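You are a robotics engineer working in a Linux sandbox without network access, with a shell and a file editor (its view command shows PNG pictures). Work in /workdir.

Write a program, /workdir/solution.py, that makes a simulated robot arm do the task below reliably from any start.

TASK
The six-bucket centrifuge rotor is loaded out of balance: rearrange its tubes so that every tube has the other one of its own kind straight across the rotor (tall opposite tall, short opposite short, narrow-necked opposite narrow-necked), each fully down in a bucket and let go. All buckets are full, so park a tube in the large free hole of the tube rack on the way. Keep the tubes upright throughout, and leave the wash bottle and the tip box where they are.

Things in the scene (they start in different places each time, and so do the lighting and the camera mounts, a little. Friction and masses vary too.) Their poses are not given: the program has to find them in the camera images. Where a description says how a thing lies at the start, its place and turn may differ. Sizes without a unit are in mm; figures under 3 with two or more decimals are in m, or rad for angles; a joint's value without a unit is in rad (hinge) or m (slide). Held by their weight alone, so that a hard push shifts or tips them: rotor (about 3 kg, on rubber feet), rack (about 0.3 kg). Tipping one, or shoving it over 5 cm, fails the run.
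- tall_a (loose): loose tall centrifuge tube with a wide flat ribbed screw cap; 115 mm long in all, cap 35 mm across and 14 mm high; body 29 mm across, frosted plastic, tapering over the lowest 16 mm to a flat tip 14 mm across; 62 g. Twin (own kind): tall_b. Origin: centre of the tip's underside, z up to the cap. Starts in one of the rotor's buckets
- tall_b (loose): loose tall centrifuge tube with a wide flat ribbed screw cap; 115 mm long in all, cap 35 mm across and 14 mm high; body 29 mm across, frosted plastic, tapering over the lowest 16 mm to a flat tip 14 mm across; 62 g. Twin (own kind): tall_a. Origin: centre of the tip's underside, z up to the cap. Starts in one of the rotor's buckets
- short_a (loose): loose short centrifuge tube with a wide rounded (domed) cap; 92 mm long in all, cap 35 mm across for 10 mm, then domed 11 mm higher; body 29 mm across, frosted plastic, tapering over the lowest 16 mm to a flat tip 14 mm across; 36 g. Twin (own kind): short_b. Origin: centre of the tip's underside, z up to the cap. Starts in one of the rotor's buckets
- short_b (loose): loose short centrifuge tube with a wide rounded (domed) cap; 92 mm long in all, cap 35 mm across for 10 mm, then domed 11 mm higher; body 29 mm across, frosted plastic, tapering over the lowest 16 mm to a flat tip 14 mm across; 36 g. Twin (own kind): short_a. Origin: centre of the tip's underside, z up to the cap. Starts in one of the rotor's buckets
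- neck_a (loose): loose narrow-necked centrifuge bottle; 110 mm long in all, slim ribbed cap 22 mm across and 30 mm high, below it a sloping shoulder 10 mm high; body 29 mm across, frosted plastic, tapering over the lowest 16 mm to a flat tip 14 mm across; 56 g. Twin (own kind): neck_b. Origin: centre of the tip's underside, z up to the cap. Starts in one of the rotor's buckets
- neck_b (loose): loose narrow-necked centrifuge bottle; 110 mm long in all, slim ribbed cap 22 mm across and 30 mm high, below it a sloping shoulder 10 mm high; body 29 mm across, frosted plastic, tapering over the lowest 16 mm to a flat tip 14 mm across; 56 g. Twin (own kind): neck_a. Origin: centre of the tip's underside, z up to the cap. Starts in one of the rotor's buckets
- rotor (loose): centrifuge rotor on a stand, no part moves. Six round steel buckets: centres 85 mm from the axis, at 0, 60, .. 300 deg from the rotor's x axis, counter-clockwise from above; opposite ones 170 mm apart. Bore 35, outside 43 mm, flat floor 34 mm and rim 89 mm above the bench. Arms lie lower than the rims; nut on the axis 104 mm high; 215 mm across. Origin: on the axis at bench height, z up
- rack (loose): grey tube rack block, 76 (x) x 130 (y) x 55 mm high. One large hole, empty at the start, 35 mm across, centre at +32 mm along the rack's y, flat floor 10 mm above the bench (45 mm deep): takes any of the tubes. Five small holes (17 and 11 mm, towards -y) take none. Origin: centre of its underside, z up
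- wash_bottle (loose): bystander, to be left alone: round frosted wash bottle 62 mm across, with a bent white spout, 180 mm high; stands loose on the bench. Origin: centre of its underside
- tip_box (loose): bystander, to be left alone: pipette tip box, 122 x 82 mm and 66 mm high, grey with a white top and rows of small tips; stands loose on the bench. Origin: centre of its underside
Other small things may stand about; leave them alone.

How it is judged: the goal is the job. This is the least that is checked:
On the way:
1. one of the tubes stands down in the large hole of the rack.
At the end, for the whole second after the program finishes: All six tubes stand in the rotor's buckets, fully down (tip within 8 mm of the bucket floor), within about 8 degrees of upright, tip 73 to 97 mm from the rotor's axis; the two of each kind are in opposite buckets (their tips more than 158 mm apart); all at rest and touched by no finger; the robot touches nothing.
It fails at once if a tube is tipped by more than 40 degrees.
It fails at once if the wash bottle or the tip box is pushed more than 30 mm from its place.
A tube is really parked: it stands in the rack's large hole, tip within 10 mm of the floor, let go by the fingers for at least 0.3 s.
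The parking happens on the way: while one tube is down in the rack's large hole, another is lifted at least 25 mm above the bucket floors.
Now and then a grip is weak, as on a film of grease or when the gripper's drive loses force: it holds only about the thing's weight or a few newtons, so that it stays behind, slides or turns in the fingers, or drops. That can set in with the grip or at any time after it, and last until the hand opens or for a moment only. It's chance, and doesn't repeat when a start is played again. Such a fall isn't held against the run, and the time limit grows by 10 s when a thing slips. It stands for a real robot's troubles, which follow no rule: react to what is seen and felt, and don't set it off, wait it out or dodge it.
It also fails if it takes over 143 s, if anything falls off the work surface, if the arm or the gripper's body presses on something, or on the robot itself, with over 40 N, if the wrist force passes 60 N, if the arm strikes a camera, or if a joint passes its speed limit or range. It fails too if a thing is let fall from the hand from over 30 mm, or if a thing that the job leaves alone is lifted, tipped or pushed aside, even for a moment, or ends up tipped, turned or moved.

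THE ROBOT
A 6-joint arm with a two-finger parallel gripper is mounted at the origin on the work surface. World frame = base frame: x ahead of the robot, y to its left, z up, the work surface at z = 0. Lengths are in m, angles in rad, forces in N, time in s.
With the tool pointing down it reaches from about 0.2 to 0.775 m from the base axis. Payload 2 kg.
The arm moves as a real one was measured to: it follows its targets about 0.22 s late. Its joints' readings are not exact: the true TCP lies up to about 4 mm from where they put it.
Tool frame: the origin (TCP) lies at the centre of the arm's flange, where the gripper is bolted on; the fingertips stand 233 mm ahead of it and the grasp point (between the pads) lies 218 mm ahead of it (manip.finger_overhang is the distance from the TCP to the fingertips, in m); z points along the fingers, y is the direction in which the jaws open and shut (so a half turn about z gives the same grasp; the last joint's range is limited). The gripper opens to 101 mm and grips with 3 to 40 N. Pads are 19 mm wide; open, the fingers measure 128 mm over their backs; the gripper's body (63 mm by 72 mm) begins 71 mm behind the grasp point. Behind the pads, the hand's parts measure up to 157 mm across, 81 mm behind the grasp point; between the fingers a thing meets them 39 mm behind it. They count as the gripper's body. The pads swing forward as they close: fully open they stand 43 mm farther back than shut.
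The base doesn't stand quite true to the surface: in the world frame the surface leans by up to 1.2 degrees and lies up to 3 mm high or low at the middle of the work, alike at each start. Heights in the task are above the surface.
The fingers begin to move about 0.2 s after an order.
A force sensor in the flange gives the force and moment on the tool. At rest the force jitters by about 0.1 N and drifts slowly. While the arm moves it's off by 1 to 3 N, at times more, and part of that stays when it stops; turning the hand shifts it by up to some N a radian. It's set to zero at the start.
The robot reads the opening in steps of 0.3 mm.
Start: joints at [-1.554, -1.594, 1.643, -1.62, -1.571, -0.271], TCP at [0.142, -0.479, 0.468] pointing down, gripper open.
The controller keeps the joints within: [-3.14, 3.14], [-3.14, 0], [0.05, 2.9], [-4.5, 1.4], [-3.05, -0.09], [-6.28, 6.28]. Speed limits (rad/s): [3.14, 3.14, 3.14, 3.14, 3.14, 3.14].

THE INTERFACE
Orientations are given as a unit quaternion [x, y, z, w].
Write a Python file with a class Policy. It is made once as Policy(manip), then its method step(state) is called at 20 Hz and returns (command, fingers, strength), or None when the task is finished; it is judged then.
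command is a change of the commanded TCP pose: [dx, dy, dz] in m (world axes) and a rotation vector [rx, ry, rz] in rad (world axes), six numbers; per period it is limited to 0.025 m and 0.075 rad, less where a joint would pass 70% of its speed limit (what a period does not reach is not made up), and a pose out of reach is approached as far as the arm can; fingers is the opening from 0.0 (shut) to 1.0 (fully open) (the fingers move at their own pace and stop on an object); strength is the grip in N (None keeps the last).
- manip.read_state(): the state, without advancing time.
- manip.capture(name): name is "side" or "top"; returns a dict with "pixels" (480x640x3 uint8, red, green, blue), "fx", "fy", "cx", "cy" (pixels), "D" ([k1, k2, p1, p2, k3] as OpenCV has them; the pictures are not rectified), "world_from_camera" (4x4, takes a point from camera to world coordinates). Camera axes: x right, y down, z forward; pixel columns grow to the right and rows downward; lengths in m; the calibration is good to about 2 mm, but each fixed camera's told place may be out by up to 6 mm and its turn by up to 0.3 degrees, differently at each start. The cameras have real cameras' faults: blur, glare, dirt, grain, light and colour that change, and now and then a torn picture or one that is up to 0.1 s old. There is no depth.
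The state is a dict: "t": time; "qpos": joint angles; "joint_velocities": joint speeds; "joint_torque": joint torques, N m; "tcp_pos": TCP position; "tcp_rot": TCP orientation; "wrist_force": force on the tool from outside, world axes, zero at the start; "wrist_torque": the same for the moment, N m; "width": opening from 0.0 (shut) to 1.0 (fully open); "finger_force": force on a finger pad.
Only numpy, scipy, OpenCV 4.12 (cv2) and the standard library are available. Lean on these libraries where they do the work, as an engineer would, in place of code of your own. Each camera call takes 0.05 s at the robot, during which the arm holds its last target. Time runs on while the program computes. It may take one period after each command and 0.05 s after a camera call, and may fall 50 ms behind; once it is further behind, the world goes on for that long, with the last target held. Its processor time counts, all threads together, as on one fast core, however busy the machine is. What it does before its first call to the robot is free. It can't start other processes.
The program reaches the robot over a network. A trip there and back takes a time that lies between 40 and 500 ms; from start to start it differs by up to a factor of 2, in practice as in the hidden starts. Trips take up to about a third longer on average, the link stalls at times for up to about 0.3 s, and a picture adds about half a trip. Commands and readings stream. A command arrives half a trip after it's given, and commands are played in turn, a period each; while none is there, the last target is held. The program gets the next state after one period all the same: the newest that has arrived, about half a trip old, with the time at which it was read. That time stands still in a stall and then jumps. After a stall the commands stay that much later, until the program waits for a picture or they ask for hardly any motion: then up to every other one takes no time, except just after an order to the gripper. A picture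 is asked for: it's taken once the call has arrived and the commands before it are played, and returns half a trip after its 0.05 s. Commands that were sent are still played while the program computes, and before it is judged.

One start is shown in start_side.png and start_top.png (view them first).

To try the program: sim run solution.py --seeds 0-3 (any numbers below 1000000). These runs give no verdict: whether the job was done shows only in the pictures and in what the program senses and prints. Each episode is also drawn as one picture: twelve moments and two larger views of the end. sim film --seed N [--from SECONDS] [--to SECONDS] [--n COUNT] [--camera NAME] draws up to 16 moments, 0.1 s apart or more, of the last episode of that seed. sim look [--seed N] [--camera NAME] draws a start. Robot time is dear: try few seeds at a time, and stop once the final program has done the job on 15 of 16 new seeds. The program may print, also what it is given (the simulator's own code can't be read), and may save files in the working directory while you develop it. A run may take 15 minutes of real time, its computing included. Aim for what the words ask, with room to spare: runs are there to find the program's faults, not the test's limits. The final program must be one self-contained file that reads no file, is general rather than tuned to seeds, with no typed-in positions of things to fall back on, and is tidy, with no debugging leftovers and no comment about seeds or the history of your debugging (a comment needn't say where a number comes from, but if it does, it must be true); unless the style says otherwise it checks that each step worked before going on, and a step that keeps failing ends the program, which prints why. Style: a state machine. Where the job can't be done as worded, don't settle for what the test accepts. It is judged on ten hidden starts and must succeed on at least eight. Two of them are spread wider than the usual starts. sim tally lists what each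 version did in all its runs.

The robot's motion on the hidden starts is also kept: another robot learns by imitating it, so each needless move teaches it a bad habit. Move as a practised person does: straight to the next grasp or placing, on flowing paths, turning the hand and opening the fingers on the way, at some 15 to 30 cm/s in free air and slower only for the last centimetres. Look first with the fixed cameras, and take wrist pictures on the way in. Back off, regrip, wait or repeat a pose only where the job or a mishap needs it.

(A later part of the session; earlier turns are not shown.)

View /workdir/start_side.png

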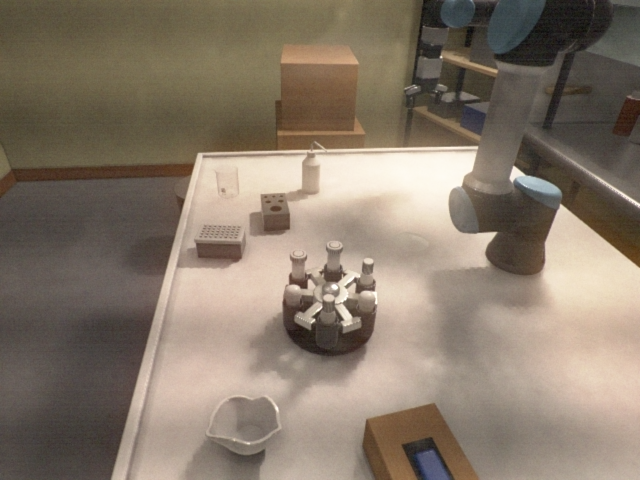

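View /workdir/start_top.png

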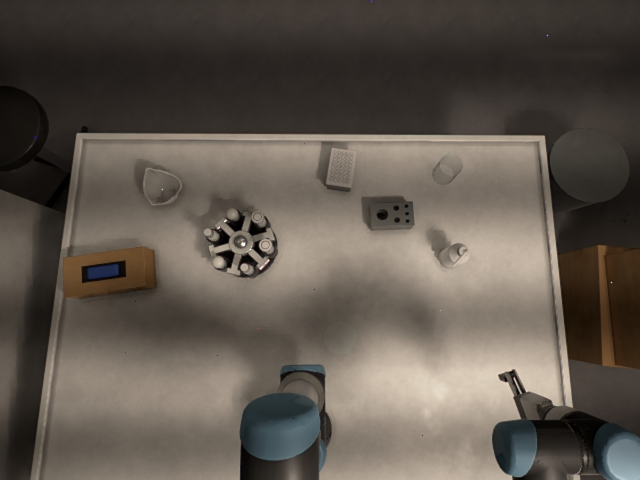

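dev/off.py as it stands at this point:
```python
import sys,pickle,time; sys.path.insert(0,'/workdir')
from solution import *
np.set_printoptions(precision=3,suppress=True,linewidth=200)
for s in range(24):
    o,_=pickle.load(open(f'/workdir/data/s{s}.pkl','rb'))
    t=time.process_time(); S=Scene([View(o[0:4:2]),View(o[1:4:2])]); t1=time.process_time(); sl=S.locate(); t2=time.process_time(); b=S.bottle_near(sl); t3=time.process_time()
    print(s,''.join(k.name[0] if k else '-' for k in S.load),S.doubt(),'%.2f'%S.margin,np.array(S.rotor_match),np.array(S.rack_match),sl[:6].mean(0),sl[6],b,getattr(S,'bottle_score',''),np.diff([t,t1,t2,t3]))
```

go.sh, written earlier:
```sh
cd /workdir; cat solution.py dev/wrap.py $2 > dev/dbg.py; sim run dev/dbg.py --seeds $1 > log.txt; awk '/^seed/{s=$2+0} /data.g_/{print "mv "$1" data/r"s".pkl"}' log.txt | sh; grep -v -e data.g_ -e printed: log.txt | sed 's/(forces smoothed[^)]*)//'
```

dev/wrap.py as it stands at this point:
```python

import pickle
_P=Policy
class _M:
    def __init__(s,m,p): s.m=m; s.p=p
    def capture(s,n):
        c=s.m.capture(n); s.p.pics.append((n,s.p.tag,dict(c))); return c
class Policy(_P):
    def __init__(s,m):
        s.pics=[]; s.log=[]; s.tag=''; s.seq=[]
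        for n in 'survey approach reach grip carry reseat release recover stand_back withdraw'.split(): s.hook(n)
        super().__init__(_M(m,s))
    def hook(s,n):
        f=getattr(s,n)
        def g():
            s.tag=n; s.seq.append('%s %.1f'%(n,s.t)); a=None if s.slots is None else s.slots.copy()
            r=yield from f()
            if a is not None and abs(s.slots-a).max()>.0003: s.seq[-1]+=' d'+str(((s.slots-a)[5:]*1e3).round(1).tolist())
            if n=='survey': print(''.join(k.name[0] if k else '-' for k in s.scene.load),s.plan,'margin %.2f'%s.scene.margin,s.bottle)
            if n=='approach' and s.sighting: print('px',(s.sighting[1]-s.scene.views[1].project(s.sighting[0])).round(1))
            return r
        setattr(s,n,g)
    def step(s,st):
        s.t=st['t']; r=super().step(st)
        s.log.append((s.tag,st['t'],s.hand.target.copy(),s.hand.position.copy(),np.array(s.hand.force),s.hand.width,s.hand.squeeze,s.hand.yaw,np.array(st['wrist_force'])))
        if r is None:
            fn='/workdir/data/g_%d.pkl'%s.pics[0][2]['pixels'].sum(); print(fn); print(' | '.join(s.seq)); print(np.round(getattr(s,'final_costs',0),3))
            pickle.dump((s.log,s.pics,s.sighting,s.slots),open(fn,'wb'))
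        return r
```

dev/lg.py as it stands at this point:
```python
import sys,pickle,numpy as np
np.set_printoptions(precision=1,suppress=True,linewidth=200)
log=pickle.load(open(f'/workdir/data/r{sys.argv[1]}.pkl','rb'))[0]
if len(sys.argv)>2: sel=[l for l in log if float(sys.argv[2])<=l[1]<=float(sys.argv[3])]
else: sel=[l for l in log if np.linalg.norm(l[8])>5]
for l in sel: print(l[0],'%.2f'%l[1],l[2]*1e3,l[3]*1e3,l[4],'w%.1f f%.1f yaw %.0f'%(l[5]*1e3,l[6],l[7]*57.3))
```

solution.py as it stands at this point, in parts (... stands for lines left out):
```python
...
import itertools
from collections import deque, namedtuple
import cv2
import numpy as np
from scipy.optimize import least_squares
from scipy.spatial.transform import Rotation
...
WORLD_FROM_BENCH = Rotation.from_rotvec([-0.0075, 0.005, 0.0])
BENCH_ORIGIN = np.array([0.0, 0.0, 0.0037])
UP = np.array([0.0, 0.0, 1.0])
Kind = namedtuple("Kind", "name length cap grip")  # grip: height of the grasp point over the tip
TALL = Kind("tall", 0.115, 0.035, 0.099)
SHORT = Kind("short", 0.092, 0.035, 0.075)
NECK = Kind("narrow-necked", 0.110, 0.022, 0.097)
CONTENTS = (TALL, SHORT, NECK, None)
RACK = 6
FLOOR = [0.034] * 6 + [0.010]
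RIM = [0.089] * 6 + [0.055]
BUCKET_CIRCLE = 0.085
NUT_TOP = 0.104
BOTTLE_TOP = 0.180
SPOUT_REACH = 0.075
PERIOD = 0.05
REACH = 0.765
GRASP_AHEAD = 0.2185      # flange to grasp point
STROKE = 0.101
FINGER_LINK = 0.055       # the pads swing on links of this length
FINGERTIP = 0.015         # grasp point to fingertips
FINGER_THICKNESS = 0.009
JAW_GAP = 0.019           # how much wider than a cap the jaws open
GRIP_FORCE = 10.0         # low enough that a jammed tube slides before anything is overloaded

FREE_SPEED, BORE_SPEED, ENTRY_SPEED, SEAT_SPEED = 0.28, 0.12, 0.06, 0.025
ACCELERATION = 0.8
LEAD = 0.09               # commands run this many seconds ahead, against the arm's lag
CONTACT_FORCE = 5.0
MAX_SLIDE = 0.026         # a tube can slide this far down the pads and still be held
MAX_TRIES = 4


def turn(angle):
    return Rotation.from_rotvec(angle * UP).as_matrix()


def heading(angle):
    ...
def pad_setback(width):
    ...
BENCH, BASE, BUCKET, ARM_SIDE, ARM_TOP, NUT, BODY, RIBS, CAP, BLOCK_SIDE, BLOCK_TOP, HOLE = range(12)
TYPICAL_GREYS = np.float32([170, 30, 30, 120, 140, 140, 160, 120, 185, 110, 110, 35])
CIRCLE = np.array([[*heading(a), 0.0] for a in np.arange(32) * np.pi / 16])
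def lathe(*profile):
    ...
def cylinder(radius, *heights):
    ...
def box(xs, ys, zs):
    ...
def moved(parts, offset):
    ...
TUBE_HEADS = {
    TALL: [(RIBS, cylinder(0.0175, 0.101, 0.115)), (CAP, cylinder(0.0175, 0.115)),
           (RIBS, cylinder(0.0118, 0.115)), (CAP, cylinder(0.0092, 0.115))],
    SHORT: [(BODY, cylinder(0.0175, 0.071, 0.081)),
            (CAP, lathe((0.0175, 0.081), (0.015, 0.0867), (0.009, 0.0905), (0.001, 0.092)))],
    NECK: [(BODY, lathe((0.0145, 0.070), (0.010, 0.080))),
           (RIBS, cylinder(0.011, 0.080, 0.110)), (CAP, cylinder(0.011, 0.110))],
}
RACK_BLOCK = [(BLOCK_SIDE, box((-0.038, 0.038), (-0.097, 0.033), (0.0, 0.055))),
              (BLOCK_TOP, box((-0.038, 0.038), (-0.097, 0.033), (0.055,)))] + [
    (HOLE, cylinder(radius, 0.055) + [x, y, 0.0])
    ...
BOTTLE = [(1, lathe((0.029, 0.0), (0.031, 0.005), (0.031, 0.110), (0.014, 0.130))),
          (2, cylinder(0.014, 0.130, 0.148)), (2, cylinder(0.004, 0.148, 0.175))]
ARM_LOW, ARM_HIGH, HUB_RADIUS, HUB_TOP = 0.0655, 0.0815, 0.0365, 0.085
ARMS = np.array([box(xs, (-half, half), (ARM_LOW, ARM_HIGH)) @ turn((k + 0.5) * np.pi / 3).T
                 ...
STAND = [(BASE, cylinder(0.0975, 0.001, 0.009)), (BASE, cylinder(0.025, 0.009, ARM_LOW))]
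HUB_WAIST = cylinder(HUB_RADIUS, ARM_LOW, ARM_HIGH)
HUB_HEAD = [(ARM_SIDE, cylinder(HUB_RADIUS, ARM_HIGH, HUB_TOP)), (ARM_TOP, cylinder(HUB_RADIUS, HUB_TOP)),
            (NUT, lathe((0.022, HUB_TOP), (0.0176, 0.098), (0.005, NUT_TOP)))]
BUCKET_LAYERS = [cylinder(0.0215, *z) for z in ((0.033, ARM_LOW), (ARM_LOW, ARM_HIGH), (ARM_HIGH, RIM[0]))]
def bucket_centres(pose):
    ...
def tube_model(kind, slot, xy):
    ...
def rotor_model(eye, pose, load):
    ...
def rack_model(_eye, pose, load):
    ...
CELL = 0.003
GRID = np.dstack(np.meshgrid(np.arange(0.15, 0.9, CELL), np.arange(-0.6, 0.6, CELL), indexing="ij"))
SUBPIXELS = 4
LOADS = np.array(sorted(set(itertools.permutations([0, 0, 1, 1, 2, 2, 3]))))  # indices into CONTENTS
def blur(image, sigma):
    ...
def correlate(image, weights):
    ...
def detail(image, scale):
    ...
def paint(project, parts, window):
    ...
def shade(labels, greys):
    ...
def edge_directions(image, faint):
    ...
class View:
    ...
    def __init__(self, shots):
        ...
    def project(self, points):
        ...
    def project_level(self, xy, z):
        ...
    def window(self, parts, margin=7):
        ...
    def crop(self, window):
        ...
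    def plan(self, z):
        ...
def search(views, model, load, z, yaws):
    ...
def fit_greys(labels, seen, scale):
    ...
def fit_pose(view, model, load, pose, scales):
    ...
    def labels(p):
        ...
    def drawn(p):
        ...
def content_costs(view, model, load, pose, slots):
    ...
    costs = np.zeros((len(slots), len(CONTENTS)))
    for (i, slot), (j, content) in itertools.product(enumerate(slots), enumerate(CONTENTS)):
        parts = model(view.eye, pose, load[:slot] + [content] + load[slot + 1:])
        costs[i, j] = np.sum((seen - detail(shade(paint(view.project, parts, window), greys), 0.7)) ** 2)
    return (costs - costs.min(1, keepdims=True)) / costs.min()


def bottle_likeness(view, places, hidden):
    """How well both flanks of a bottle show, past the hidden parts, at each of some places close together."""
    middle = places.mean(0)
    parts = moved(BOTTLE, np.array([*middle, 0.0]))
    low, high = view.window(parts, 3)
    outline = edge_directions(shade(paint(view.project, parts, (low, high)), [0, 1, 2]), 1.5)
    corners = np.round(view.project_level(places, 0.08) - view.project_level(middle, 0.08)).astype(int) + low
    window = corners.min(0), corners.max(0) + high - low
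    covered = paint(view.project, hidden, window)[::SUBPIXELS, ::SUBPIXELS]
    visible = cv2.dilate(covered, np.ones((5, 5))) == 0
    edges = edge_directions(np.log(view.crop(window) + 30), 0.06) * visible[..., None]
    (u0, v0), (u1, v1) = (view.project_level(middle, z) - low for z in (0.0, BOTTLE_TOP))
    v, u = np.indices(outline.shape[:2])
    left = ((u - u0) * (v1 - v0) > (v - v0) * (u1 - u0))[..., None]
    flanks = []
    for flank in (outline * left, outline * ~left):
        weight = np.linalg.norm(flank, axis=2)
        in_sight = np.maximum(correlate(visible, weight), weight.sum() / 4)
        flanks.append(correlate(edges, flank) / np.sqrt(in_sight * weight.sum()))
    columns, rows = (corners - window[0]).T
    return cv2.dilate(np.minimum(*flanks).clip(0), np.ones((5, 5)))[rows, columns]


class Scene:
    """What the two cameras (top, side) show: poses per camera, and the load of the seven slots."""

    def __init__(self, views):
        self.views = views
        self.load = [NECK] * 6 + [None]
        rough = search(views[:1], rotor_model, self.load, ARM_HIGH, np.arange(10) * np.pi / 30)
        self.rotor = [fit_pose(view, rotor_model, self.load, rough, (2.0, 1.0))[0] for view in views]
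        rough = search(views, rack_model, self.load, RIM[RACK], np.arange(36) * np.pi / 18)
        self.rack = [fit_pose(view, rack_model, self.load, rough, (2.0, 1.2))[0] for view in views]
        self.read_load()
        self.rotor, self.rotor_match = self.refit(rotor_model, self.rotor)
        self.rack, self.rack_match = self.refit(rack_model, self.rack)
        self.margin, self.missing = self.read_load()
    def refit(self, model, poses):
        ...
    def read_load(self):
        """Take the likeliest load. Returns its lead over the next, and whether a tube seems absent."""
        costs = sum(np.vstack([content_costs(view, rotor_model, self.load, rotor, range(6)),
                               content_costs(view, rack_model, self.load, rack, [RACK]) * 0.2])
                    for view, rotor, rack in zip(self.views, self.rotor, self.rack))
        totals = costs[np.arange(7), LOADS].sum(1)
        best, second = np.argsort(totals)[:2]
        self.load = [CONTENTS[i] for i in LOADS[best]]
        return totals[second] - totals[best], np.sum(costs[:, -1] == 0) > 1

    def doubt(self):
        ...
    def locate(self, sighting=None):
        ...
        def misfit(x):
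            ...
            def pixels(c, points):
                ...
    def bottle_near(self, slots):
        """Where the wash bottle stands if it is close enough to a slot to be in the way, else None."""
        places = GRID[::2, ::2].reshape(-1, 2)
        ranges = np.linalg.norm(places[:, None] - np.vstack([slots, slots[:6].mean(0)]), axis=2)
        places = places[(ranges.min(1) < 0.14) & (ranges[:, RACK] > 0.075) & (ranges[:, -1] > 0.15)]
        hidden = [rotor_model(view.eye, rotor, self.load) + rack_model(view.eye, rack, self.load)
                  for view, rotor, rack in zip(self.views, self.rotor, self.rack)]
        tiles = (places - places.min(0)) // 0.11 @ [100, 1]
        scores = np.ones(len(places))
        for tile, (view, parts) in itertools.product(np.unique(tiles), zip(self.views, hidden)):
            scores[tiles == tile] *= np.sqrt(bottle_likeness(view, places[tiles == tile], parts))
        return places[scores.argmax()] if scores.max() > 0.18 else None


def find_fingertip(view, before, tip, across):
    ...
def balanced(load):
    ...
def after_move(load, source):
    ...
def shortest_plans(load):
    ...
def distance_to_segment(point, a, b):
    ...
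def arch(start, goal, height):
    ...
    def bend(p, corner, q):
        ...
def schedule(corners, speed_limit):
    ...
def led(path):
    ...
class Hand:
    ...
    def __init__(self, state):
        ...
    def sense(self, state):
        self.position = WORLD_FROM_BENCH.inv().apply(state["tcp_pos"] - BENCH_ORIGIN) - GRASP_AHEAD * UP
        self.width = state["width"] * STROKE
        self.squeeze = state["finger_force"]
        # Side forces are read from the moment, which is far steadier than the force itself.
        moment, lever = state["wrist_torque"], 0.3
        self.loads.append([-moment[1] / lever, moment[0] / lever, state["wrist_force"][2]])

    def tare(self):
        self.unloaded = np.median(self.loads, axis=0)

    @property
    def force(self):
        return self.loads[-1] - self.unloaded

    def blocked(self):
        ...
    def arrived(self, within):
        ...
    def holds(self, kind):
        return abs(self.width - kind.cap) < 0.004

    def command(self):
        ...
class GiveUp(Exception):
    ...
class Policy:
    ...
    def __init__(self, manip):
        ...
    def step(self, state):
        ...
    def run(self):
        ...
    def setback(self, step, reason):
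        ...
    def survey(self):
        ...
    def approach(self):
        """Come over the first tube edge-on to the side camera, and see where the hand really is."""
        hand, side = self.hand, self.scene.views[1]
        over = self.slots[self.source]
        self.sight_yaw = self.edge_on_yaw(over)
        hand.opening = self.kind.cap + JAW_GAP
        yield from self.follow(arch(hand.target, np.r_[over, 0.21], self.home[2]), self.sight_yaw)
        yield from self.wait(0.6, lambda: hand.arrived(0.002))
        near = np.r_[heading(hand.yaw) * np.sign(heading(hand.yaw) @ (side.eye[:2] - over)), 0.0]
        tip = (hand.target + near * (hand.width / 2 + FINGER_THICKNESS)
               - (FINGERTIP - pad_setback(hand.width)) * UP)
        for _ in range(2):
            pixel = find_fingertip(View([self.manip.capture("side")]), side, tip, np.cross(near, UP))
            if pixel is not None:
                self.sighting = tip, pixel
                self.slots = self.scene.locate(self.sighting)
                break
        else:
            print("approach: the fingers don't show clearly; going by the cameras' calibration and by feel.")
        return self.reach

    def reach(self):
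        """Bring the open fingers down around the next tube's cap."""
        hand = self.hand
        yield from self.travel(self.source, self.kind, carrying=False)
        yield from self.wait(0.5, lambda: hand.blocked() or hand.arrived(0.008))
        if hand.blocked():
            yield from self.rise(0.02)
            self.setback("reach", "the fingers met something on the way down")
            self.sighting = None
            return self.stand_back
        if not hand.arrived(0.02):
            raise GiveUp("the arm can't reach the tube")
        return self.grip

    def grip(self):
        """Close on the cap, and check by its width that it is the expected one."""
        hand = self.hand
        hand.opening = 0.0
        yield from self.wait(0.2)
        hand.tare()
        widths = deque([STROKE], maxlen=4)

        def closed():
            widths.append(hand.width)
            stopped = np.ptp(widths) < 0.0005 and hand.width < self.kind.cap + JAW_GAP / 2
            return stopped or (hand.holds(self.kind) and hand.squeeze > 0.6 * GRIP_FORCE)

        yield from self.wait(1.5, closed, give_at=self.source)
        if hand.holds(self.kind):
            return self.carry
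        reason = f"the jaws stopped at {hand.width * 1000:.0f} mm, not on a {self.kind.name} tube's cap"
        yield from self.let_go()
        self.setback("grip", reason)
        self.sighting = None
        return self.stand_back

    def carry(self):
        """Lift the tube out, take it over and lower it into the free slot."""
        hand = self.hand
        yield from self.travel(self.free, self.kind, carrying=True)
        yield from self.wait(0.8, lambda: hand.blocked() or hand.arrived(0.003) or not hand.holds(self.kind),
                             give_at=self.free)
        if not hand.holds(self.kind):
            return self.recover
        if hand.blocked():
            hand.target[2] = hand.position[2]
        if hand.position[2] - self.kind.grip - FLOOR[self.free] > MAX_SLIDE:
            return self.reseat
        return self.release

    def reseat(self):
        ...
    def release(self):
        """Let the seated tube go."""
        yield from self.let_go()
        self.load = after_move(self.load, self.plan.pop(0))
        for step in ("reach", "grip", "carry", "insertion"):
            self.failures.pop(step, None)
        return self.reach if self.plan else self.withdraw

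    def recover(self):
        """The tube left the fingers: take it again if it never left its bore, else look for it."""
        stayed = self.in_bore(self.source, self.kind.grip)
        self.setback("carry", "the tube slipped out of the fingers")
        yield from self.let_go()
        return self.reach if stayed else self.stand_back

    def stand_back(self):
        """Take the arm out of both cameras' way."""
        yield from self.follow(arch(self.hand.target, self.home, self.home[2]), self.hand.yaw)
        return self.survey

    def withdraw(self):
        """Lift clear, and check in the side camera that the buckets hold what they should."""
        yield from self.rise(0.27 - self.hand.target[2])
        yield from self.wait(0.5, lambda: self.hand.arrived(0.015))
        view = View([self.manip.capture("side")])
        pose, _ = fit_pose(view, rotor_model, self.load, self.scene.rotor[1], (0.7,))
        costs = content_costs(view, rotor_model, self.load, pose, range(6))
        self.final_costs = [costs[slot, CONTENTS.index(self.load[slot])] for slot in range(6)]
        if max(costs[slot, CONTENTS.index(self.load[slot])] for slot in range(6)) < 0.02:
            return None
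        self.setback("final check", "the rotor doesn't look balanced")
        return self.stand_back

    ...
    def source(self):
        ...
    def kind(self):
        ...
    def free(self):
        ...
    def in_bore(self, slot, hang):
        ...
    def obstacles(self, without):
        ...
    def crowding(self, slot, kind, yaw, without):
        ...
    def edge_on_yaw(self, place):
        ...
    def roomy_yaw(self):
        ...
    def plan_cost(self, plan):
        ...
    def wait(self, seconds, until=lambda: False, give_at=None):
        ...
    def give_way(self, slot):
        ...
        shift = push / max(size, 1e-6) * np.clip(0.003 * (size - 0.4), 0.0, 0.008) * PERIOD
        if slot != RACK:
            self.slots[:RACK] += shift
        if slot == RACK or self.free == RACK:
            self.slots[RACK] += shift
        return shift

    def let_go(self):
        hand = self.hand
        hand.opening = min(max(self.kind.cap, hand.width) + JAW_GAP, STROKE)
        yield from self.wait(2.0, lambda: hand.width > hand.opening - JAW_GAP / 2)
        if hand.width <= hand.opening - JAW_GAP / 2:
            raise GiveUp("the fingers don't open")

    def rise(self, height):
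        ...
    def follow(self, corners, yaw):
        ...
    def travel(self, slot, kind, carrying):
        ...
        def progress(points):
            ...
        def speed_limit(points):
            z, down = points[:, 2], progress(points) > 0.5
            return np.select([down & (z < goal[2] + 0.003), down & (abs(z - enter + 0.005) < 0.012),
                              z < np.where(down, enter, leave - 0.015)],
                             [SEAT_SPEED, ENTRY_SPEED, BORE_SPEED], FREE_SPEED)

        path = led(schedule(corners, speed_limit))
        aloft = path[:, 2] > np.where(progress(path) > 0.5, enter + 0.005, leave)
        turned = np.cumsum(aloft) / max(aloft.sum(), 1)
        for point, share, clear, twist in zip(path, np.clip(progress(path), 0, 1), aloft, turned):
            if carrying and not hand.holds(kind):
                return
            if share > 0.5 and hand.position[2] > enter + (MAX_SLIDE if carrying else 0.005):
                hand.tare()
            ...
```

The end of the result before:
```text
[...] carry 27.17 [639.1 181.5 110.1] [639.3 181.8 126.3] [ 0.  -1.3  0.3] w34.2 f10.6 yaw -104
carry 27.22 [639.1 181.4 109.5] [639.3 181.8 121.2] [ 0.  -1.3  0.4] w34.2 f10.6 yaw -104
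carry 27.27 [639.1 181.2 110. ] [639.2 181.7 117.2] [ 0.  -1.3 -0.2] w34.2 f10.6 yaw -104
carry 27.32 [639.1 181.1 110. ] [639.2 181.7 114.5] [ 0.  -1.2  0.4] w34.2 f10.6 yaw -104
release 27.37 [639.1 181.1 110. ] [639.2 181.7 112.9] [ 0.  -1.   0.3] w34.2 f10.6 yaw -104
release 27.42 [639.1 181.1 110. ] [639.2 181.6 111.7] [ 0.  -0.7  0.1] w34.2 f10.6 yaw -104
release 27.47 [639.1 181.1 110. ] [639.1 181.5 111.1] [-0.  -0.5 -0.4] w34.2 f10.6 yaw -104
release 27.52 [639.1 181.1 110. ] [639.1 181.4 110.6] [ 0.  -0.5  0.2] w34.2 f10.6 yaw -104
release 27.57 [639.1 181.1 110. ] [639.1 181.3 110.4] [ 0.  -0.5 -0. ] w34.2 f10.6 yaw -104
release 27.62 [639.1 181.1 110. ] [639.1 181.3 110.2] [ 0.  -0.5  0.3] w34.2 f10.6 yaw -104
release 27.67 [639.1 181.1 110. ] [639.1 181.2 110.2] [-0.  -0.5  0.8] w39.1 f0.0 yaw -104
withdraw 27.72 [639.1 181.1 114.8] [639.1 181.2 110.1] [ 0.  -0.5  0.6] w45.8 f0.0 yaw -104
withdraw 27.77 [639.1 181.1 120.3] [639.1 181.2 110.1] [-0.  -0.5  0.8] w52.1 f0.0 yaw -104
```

```bash
cd /workdir; python3 - <<'E'
s=open('solution.py').read()
def rep(a,b):
    global s
    assert s.count(a)==1,a
    s=s.replace(a,b)
def between(a,b,new):
    global s
    i=s.index(a); j=s.index(b,i); s=s[:i]+new+s[j:]
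between('def bottle_likeness','class Scene','''def bottle_likeness(view, places, hidden):
    """How well both flanks of a bottle show at each of some places, past the hidden parts."""
    whole = np.zeros(2, int), view.size
    visible = cv2.dilate(paint(view.project, hidden, whole)[::SUBPIXELS, ::SUBPIXELS], np.ones((5, 5))) == 0
    edges = edge_directions(np.log(view.grey + 30), 0.06) * visible[..., None]
    scores = np.zeros(len(places))
    tiles = (places - places.min(0)) // 0.12 @ [100, 1]
    for tile in np.unique(tiles):
        group = places[tiles == tile]
        middle = group.mean(0)
        parts = moved(BOTTLE, np.array([*middle, 0.0]))
        low, high = view.window(parts, 3)
        outline = edge_directions(shade(paint(view.project, parts, (low, high)), [0, 1, 2]), 1.5)
        corners = np.round(view.project_level(group, 0.08) - view.project_level(middle, 0.08)).astype(int) + low
        first, last = corners.min(0), corners.max(0) + high - low
        if (first < 0).any() or (last > view.size).any():
            continue
        region = np.s_[first[1]:last[1], first[0]:last[0]]
        (u0, v0), (u1, v1) = (view.project_level(middle, z) - low for z in (0.0, BOTTLE_TOP))
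        v, u = np.indices(outline.shape[:2])
        left = ((u - u0) * (v1 - v0) > (v - v0) * (u1 - u0))[..., None]
        flanks = []
        for flank in (outline * left, outline * ~left):
            weight = np.linalg.norm(flank, axis=2)
            in_sight = np.maximum(correlate(visible[region], weight), weight.sum() / 4)
            flanks.append(correlate(edges[region], flank) / np.sqrt(in_sight * weight.sum()))
        columns, rows = (corners - first).T
        scores[tiles == tile] = cv2.dilate(np.minimum(*flanks).clip(0), np.ones((5, 5)))[rows, columns]
    return scores


''')
between("        tiles = (places - places.min(0)) // 0.11","        return places[scores.argmax()]","""        scores = np.sqrt(np.prod([bottle_likeness(v, places, parts) for v, parts in zip(self.views, hidden)], 0))
""")
rep('''    def tare(self):
        self.unloaded = np.median(self.loads, axis=0)
''','''    def tare(self, axes=slice(None)):
        self.unloaded[axes] = np.median(self.loads, axis=0)[axes]
''')
rep('''        return abs(self.width - kind.cap) < 0.004
''','''        return abs(self.width - kind.cap) < 0.003

    def firm(self):
        return self.squeeze > 0.4 * GRIP_FORCE
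''')
rep("hand.squeeze > 0.6 * GRIP_FORCE)","hand.firm())")
rep('''                hand.tare()
            elif''','''                hand.tare(axes=2)
            elif''')
rep('''        if hand.blocked():
            hand.target[2] = hand.position[2]
''','''        if hand.blocked():
            hand.target[2] = hand.position[2] + 0.001
''')
rep('''        yield from self.let_go()
        self.load = after_move(self.load, self.plan.pop(0))
''','''        yield from self.let_go()
        self.load = after_move(self.load, self.plan.pop(0))
''')
between("    def recover(self):","    def stand_back",'''    def recover(self):
        """The tube left the fingers: stop, and go on from whichever slot it slid into."""
        hand = self.hand
        ends = self.source, self.free
        found = [slot for slot in ends if self.in_bore(slot, self.kind.grip + MAX_SLIDE)]
        if hand.target[2] < hand.position[2]:
            hand.target[2] = hand.position[2] + 0.01
        yield from self.let_go()
        self.setback("carry", "the tube slipped out of the fingers")
        if not found:
            found = yield from self.glance(ends, [self.kind] * 2)
        if found == [self.source]:
            return self.reach
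        return self.release if found == [self.free] else self.stand_back

''')
between('''        yield from self.rise(0.27 -''','''        self.setback("final check"''','''        confirmed = yield from self.glance(range(6), self.load)
        if len(confirmed) == 6:
            return None
''')
rep('''    def let_go(self):''','''    def glance(self, slots, kinds):
        """Lift clear, and return those of the slots in which the side camera shows the given kinds."""
        yield from self.rise(max(0.0, LOOK_HEIGHT - self.hand.target[2]))
        yield from self.wait(0.5, lambda: self.hand.arrived(0.015))
        view = View([self.manip.capture("side")])
        rotor, _ = fit_pose(view, rotor_model, self.load, self.scene.rotor[1], (0.7,))
        costs = slot_costs(view, self.load, rotor, self.scene.rack[1])
        return [slot for slot, kind in zip(slots, kinds) if costs[slot, CONTENTS.index(kind)] < 0.015]

    def let_go(self):''')
rep('''        costs = sum(np.vstack([content_costs(view, rotor_model, self.load, rotor, range(6)),
                               content_costs(view, rack_model, self.load, rack, [RACK]) * 0.2])
''','''        costs = sum(slot_costs(view, self.load, rotor, rack)
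''')
rep('''def bottle_likeness''','''def slot_costs(view, load, rotor, rack):
    """content_costs of all seven slots. The rack's are scaled down: its picture has less else to explain."""
    return np.vstack([content_costs(view, rotor_model, load, rotor, range(6)),
                      content_costs(view, rack_model, load, rack, [RACK]) * 0.2])


def bottle_likeness''')
rep("MAX_TRIES = 4","SIGHT_HEIGHT = 0.21       # here the fingers show against the bench, beyond the rotor\nLOOK_HEIGHT = 0.27        # here the hand hides no tube from the side camera\nMAX_TRIES = 4")
rep("np.r_[over, 0.21]","np.r_[over, SIGHT_HEIGHT]")
open('solution.py','w').write(s)
w=open('dev/wrap.py').read()
w=w.replace("print(np.round(getattr(s,'final_costs',0),3))","print('weak',[(round(l[1],2),round(l[6],1)) for l in s.log if l[0]=='carry' and l[6]<8][:12],'yaw range',np.ptp([l[7] for l in s.log if l[0]=='carry'] or [0]).round(2))")
w=w.replace("print(' | '.join(s.seq))","print(' | '.join(q for q in s.seq if q.split()[0] not in ('reach','grip','carry','release') or ' d[' in q))")
open('dev/wrap.py','w').write(w)
E
sed -i 's/np.linalg.norm(l\[8\])>5/l[4][2]>5/' dev/lg.py
OMP_NUM_THREADS=1 python3 dev/off.py | grep -v "\] None"; sh dev/go.sh 3-8
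```

```text
2 tnnsst- None 0.18 [0.852 0.803] [0.793 0.647] [ 0.525 -0.154] [0.507 0.083] [ 0.552 -0.354]  [0.647 0.016 0.685]
4 tntssn- None 0.29 [0.896 0.764] [0.866 0.762] [ 0.516 -0.215] [0.681 0.144] [ 0.546 -0.402]  [0.492 0.01  0.866]
11 tnnsst- None 0.21 [0.907 0.761] [0.914 0.51 ] [ 0.595 -0.19 ] [0.48  0.322] [ 0.51  -0.396]  [0.648 0.014 1.028]
15 tsnsnt- None 0.20 [0.888 0.714] [0.763 0.855] [ 0.544 -0.242] [0.561 0.278] [ 0.552 -0.396]  [0.678 0.018 1.043]
17 nnsstt- None 0.30 [0.898 0.827] [0.867 0.784] [ 0.543 -0.247] [0.573 0.189] [ 0.528 -0.462]  [0.678 0.013 1.063]
seed 3: ran (28.5 s, 0.8 s of it while the program computed)
  peaks : {'wrist_N': 18.17, 'joint_speed': 0.29}
    tnnsst- [3, 5, 1, 6] margin 0.23 None
    px [-0.8 -1.5]
    Done: the rotor is balanced.
    survey 0.0 | approach 0.0 d[[-2.5, 3.6], [-2.4, 3.6]] | withdraw 26.1
    weak [(12.55, 4.9), (24.25, 7.0)] yaw range 0.0
seed 4: ran (32.58 s, 0.79 s of it while the program computed)
  peaks : {'wrist_N': 2.24, 'joint_speed': 0.22}
    tntssn- [2, 1, 3, 6] margin 0.28 [ 0.546 -0.408]
    px [-2.  -0.2]
    carry: the tube slipped out of the fingers; trying again.
    Done: the rotor is balanced.
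    survey 0.0 | approach 0.0 d[[-1.5, 2.8], [-1.6, 2.6]] | recover 12.9 | withdraw 30.2
    weak [(12.55, 4.0), (12.6, 1.8), (12.65, 1.6), (12.7, 1.3), (12.75, 1.6), (12.8, 1.6), (12.85, 0.0)] yaw range 0.0
seed 5: ran (28.18 s, 0.9 s of it while the program computed)
  peaks : {'wrist_N': 2.1, 'joint_speed': 0.24}
    tsnnts- [3, 4, 5, 6] margin 0.26 None
    px [-1.7 -0.9]
    Done: the rotor is balanced.
    survey 0.0 | approach 0.0 d[[-2.2, 2.8], [-2.5, 2.9]] | withdraw 25.9
    weak [(6.33, 7.6), (6.38, 7.4), (6.42, 7.3), (6.47, 7.3), (6.53, 7.3), (6.58, 7.3), (6.62, 7.3), (6.67, 7.3), (6.72, 7.3), (6.78, 7.3), (6.83, 7.3), (6.88, 7.3)] yaw range 0.0
seed 6: ran (29.45 s, 1.03 s of it while the program computed)
  peaks : {'wrist_N': 1.89, 'joint_speed': 0.27}
    sttnns- [4, 2, 0, 6] margin 0.23 None
    px [-0.3 -0.5]
    Done: the rotor is balanced.
    survey 0.0 | approach 0.0 d[[-0.8, 2.1], [-0.7, 2.0]] | withdraw 27.0
    weak [] yaw range 0.0
seed 7: ran (28.43 s, 1.49 s of it while the program computed)
  peaks : {'wrist_N': 1.91, 'joint_speed': 0.26}
    tsnnts- [3, 4, 5, 6] margin 0.21 None
    px [-2.  -0.3]
    Done: the rotor is balanced.
    survey 0.0 | approach 0.0 d[[-2.5, 1.7], [-2.6, 1.8]] | withdraw 26.0
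    weak [] yaw range 0.0
seed 8: ran (27.83 s, 0.59 s of it while the program computed)
  peaks : {'wrist_N': 2.57, 'joint_speed': 0.22}
    ttsnsn- [3, 1, 2, 6] margin 0.18 None
    px [-0.4 -3.3]
    Done: the rotor is balanced.
    survey 0.0 | approach 0.0 d[[-1.8, 5.5], [-1.7, 5.1]] | withdraw 25.4
    weak [] yaw range 0.0
seed 3 drawn, picture: /workdir/pics/film_34_3.png
seed 4 drawn, picture: /workdir/pics/film_34_4.png
seed 5 drawn, picture: /workdir/pics/film_34_5.png
seed 6 drawn, picture: /workdir/pics/film_34_6.png
seed 7 drawn, picture: /workdir/pics/film_34_7.png
seed 8 drawn, picture: /workdir/pics/film_34_8.png
6 run
```

```bash
cd /workdir; cat > dev/ends.py <<'E'
import sys,pickle; sys.path.insert(0,'/workdir')
from solution import *
T=[]
for s in map(int,sys.argv[1:]):
    log,pics,sg,slots=pickle.load(open(f'/workdir/data/r{s}.pkl','rb'))
    c=[p[2] for p in pics if p[0]=='side'][-1]; v=View([c]); m=slots[:6].mean(0); u=v.project_level(m,.08); h=int(125/np.linalg.norm(np.r_[m,.08]-v.eye))
    im=cv2.resize(cv2.getRectSubPix(c['pixels'],(h,h),u.tolist()),(300,300),interpolation=cv2.INTER_CUBIC); cv2.putText(im,str(s),(5,20),0,.7,(255,0,0),2)
    f=np.zeros((300,90,3),np.uint8)
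    if sg:
        c=[p[2] for p in pics if p[1]=='approach'][-1]
        f=cv2.resize(cv2.getRectSubPix(c['pixels'],(21,70),sg[1].tolist()),(90,300),interpolation=cv2.INTER_CUBIC); cv2.circle(f,(45,150),2,(255,0,0),-1)
    T.append(np.hstack([im,f]))
while len(T)%4: T.append(T[0]*0)
cv2.imwrite('/workdir/pics/a.jpg',np.vstack([np.hstack(T[i:i+4]) for i in range(0,len(T),4)])[...,::-1])
E
python3 dev/ends.py 0 2 3 4 5 6 7 8; python3 dev/lg.py 3; python3 dev/lg.py 3 12.4 12.8; python3 dev/lg.py 4 12.3 13.1
cat > dev/prof.py <<'E'
import sys,pickle,cProfile,pstats; sys.path.insert(0,'/workdir')
from solution import *
o,_=pickle.load(open(f'/workdir/data/s4.pkl','rb'))
cProfile.run("S=Scene([View(o[0:4:2]),View(o[1:4:2])]); S.bottle_near(S.locate())",'/tmp/p'); pstats.Stats('/tmp/p').sort_stats('tottime').print_stats(8)
E
OMP_NUM_THREADS=1 python3 dev/prof.py | tail -14
```

View /workdir/pics/a.jpg

```text
release 14.05 [561.3  10.  137.9] [561.4  10.  136.9] [-0.7  0.1  5.9] w34.5 f12.7 yaw -96
release 14.10 [561.3  10.  137.9] [561.5  10.  136.6] [-0.7  0.5 15.8] w34.5 f13.2 yaw -96
release 14.15 [561.3  10.  137.9] [561.5  10.  136.5] [-1.4  0.6 19.6] w34.5 f13.1 yaw -96
release 14.20 [561.3  10.  137.9] [561.4  10.  136.5] [-1.4  0.6 16.5] w34.5 f12.8 yaw -96
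release 14.25 [561.3  10.  137.9] [561.3  10.  136.7] [-0.7  0.4  9. ] w34.5 f12.2 yaw -96
carry 12.40 [632.1   9.5 256.1] [700.8   8.7 234.1] [0.5 0.  0.4] w34.5 f11.3 yaw -96
carry 12.45 [618.1   9.6 255. ] [694.3   8.8 240.8] [ 0.6  0.  -1.2] w34.5 f11.3 yaw -96
carry 12.50 [604.1   9.7 255. ] [685.6   8.8 246.3] [ 0.6  0.  -0.2] w34.5 f9.3 yaw -96
carry 12.55 [590.2   9.8 254.2] [674.9   8.8 250.3] [0.3 0.  0.1] w34.8 f4.9 yaw -96
carry 12.60 [577.3   9.9 251. ] [662.7   8.9 252.8] [ 0.4 -0.  -0.1] w34.5 f12.1 yaw -96
carry 12.65 [567.9  10.  245.2] [649.8   8.9 254.3] [0.1 0.  0. ] w34.5 f12.1 yaw -96
carry 12.70 [562.4  10.  238. ] [636.4   9.  255.2] [ 0.1  0.  -1.3] w34.5 f12.1 yaw -96
carry 12.75 [559.2  10.1 229.6] [622.9   9.1 255.4] [-0.   0.  -0.8] w34.5 f12.1 yaw -96
carry 12.80 [557.9  10.1 219.5] [609.6   9.2 254.7] [-0.3 -0.   0.1] w34.5 f12.1 yaw -96
grip 12.30 [ 516.  -126.8  131. ] [ 516.  -126.8  131.1] [ 0.  -0.2 -0.3] w25.5 f0.0 yaw -104
carry 12.35 [ 516.  -126.8  135.9] [ 516.  -126.8  131.2] [-0.3 -0.7  2.4] w21.6 f11.3 yaw -104
carry 12.40 [ 516.  -126.8  141.6] [ 516.  -126.8  131.2] [-0.2 -0.5  1.8] w21.6 f11.3 yaw -104
carry 12.45 [ 516.  -126.9  149.4] [ 516.  -126.8  131.2] [-0.2 -0.5  1.7] w21.6 f11.3 yaw -104
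carry 12.50 [ 516.  -126.9  156.3] [ 516.  -126.8  131.3] [-0.1 -0.2  0. ] w21.6 f11.0 yaw -104
carry 12.55 [ 516.  -126.9  162.2] [ 516.  -126.8  132. ] [-0.1 -0.4 -1.4] w21.9 f4.0 yaw -104
carry 12.60 [ 516.  -126.9  168.1] [ 516.  -126.8  134. ] [-0.1 -0.3 -1.2] w21.9 f1.8 yaw -104
carry 12.65 [ 516.  -126.9  174.1] [ 516.  -126.8  137.5] [-0.  -0.2 -0.8] w21.9 f1.6 yaw -104
carry 12.70 [ 516.  -126.9  180.9] [ 516.1 -126.9  142.1] [-0.  -0.1 -0.8] w21.9 f1.3 yaw -104
carry 12.75 [ 516.  -126.9  190.6] [ 516.1 -126.9  147.3] [ 0.  -0.  -0.3] w21.9 f1.6 yaw -104
carry 12.80 [ 516.  -126.9  203. ] [ 516.2 -126.9  152.8] [-0.  -0.  -1.3] w21.9 f1.6 yaw -104
carry 12.85 [ 515.1 -127.3  216.2] [ 516.2 -126.9  158.6] [-0.  -0.  -0.7] w20.2 f0.0 yaw -104
recover 12.90 [ 515.1 -127.3  216.2] [ 516.2 -127.   164.6] [-0. -0. -0.] w10.6 f0.0 yaw -104
recover 12.95 [ 515.1 -127.3  216.2] [ 516.2 -127.   171.3] [-0.  0. -1.] w1.0 f0.0 yaw -104
recover 13.00 [ 515.1 -127.3  216.2] [ 516.3 -127.1  179.3] [ 0.   0.  -0.7] w0.0 f0.0 yaw -104
recover 13.05 [ 515.1 -127.3  216.2] [ 516.3 -127.2  188.4] [-0.   0.   1.1] w-0.0 f0.0 yaw -104
recover 13.10 [ 515.1 -127.3  216.2] [ 516.1 -127.4  196.7] [ 0.  -0.   0.4] w-0.0 f0.0 yaw -104
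   Ordered by: internal time
   List reduced from 310 to 8 due to restriction <8>

   ncalls  tottime  percall  cumtime  percall filename:lineno(function)
      266    0.689    0.003    0.689    0.003 {matchTemplate}
      673    0.064    0.000    0.071    0.000 /workdir/solution.py:220(project)
    13418    0.047    0.000    0.047    0.000 {fillConvexPoly}
      876    0.036    0.000    0.036    0.000 {GaussianBlur}
    13418    0.027    0.000    0.027    0.000 {convexHull}
      334    0.023    0.000    0.146    0.000 /workdir/solution.py:179(paint)
     1234    0.018    0.000    0.018    0.000 {method 'reduce' of 'numpy.ufunc' objects}
      442    0.018    0.000    0.018    0.000 {LUT}
```

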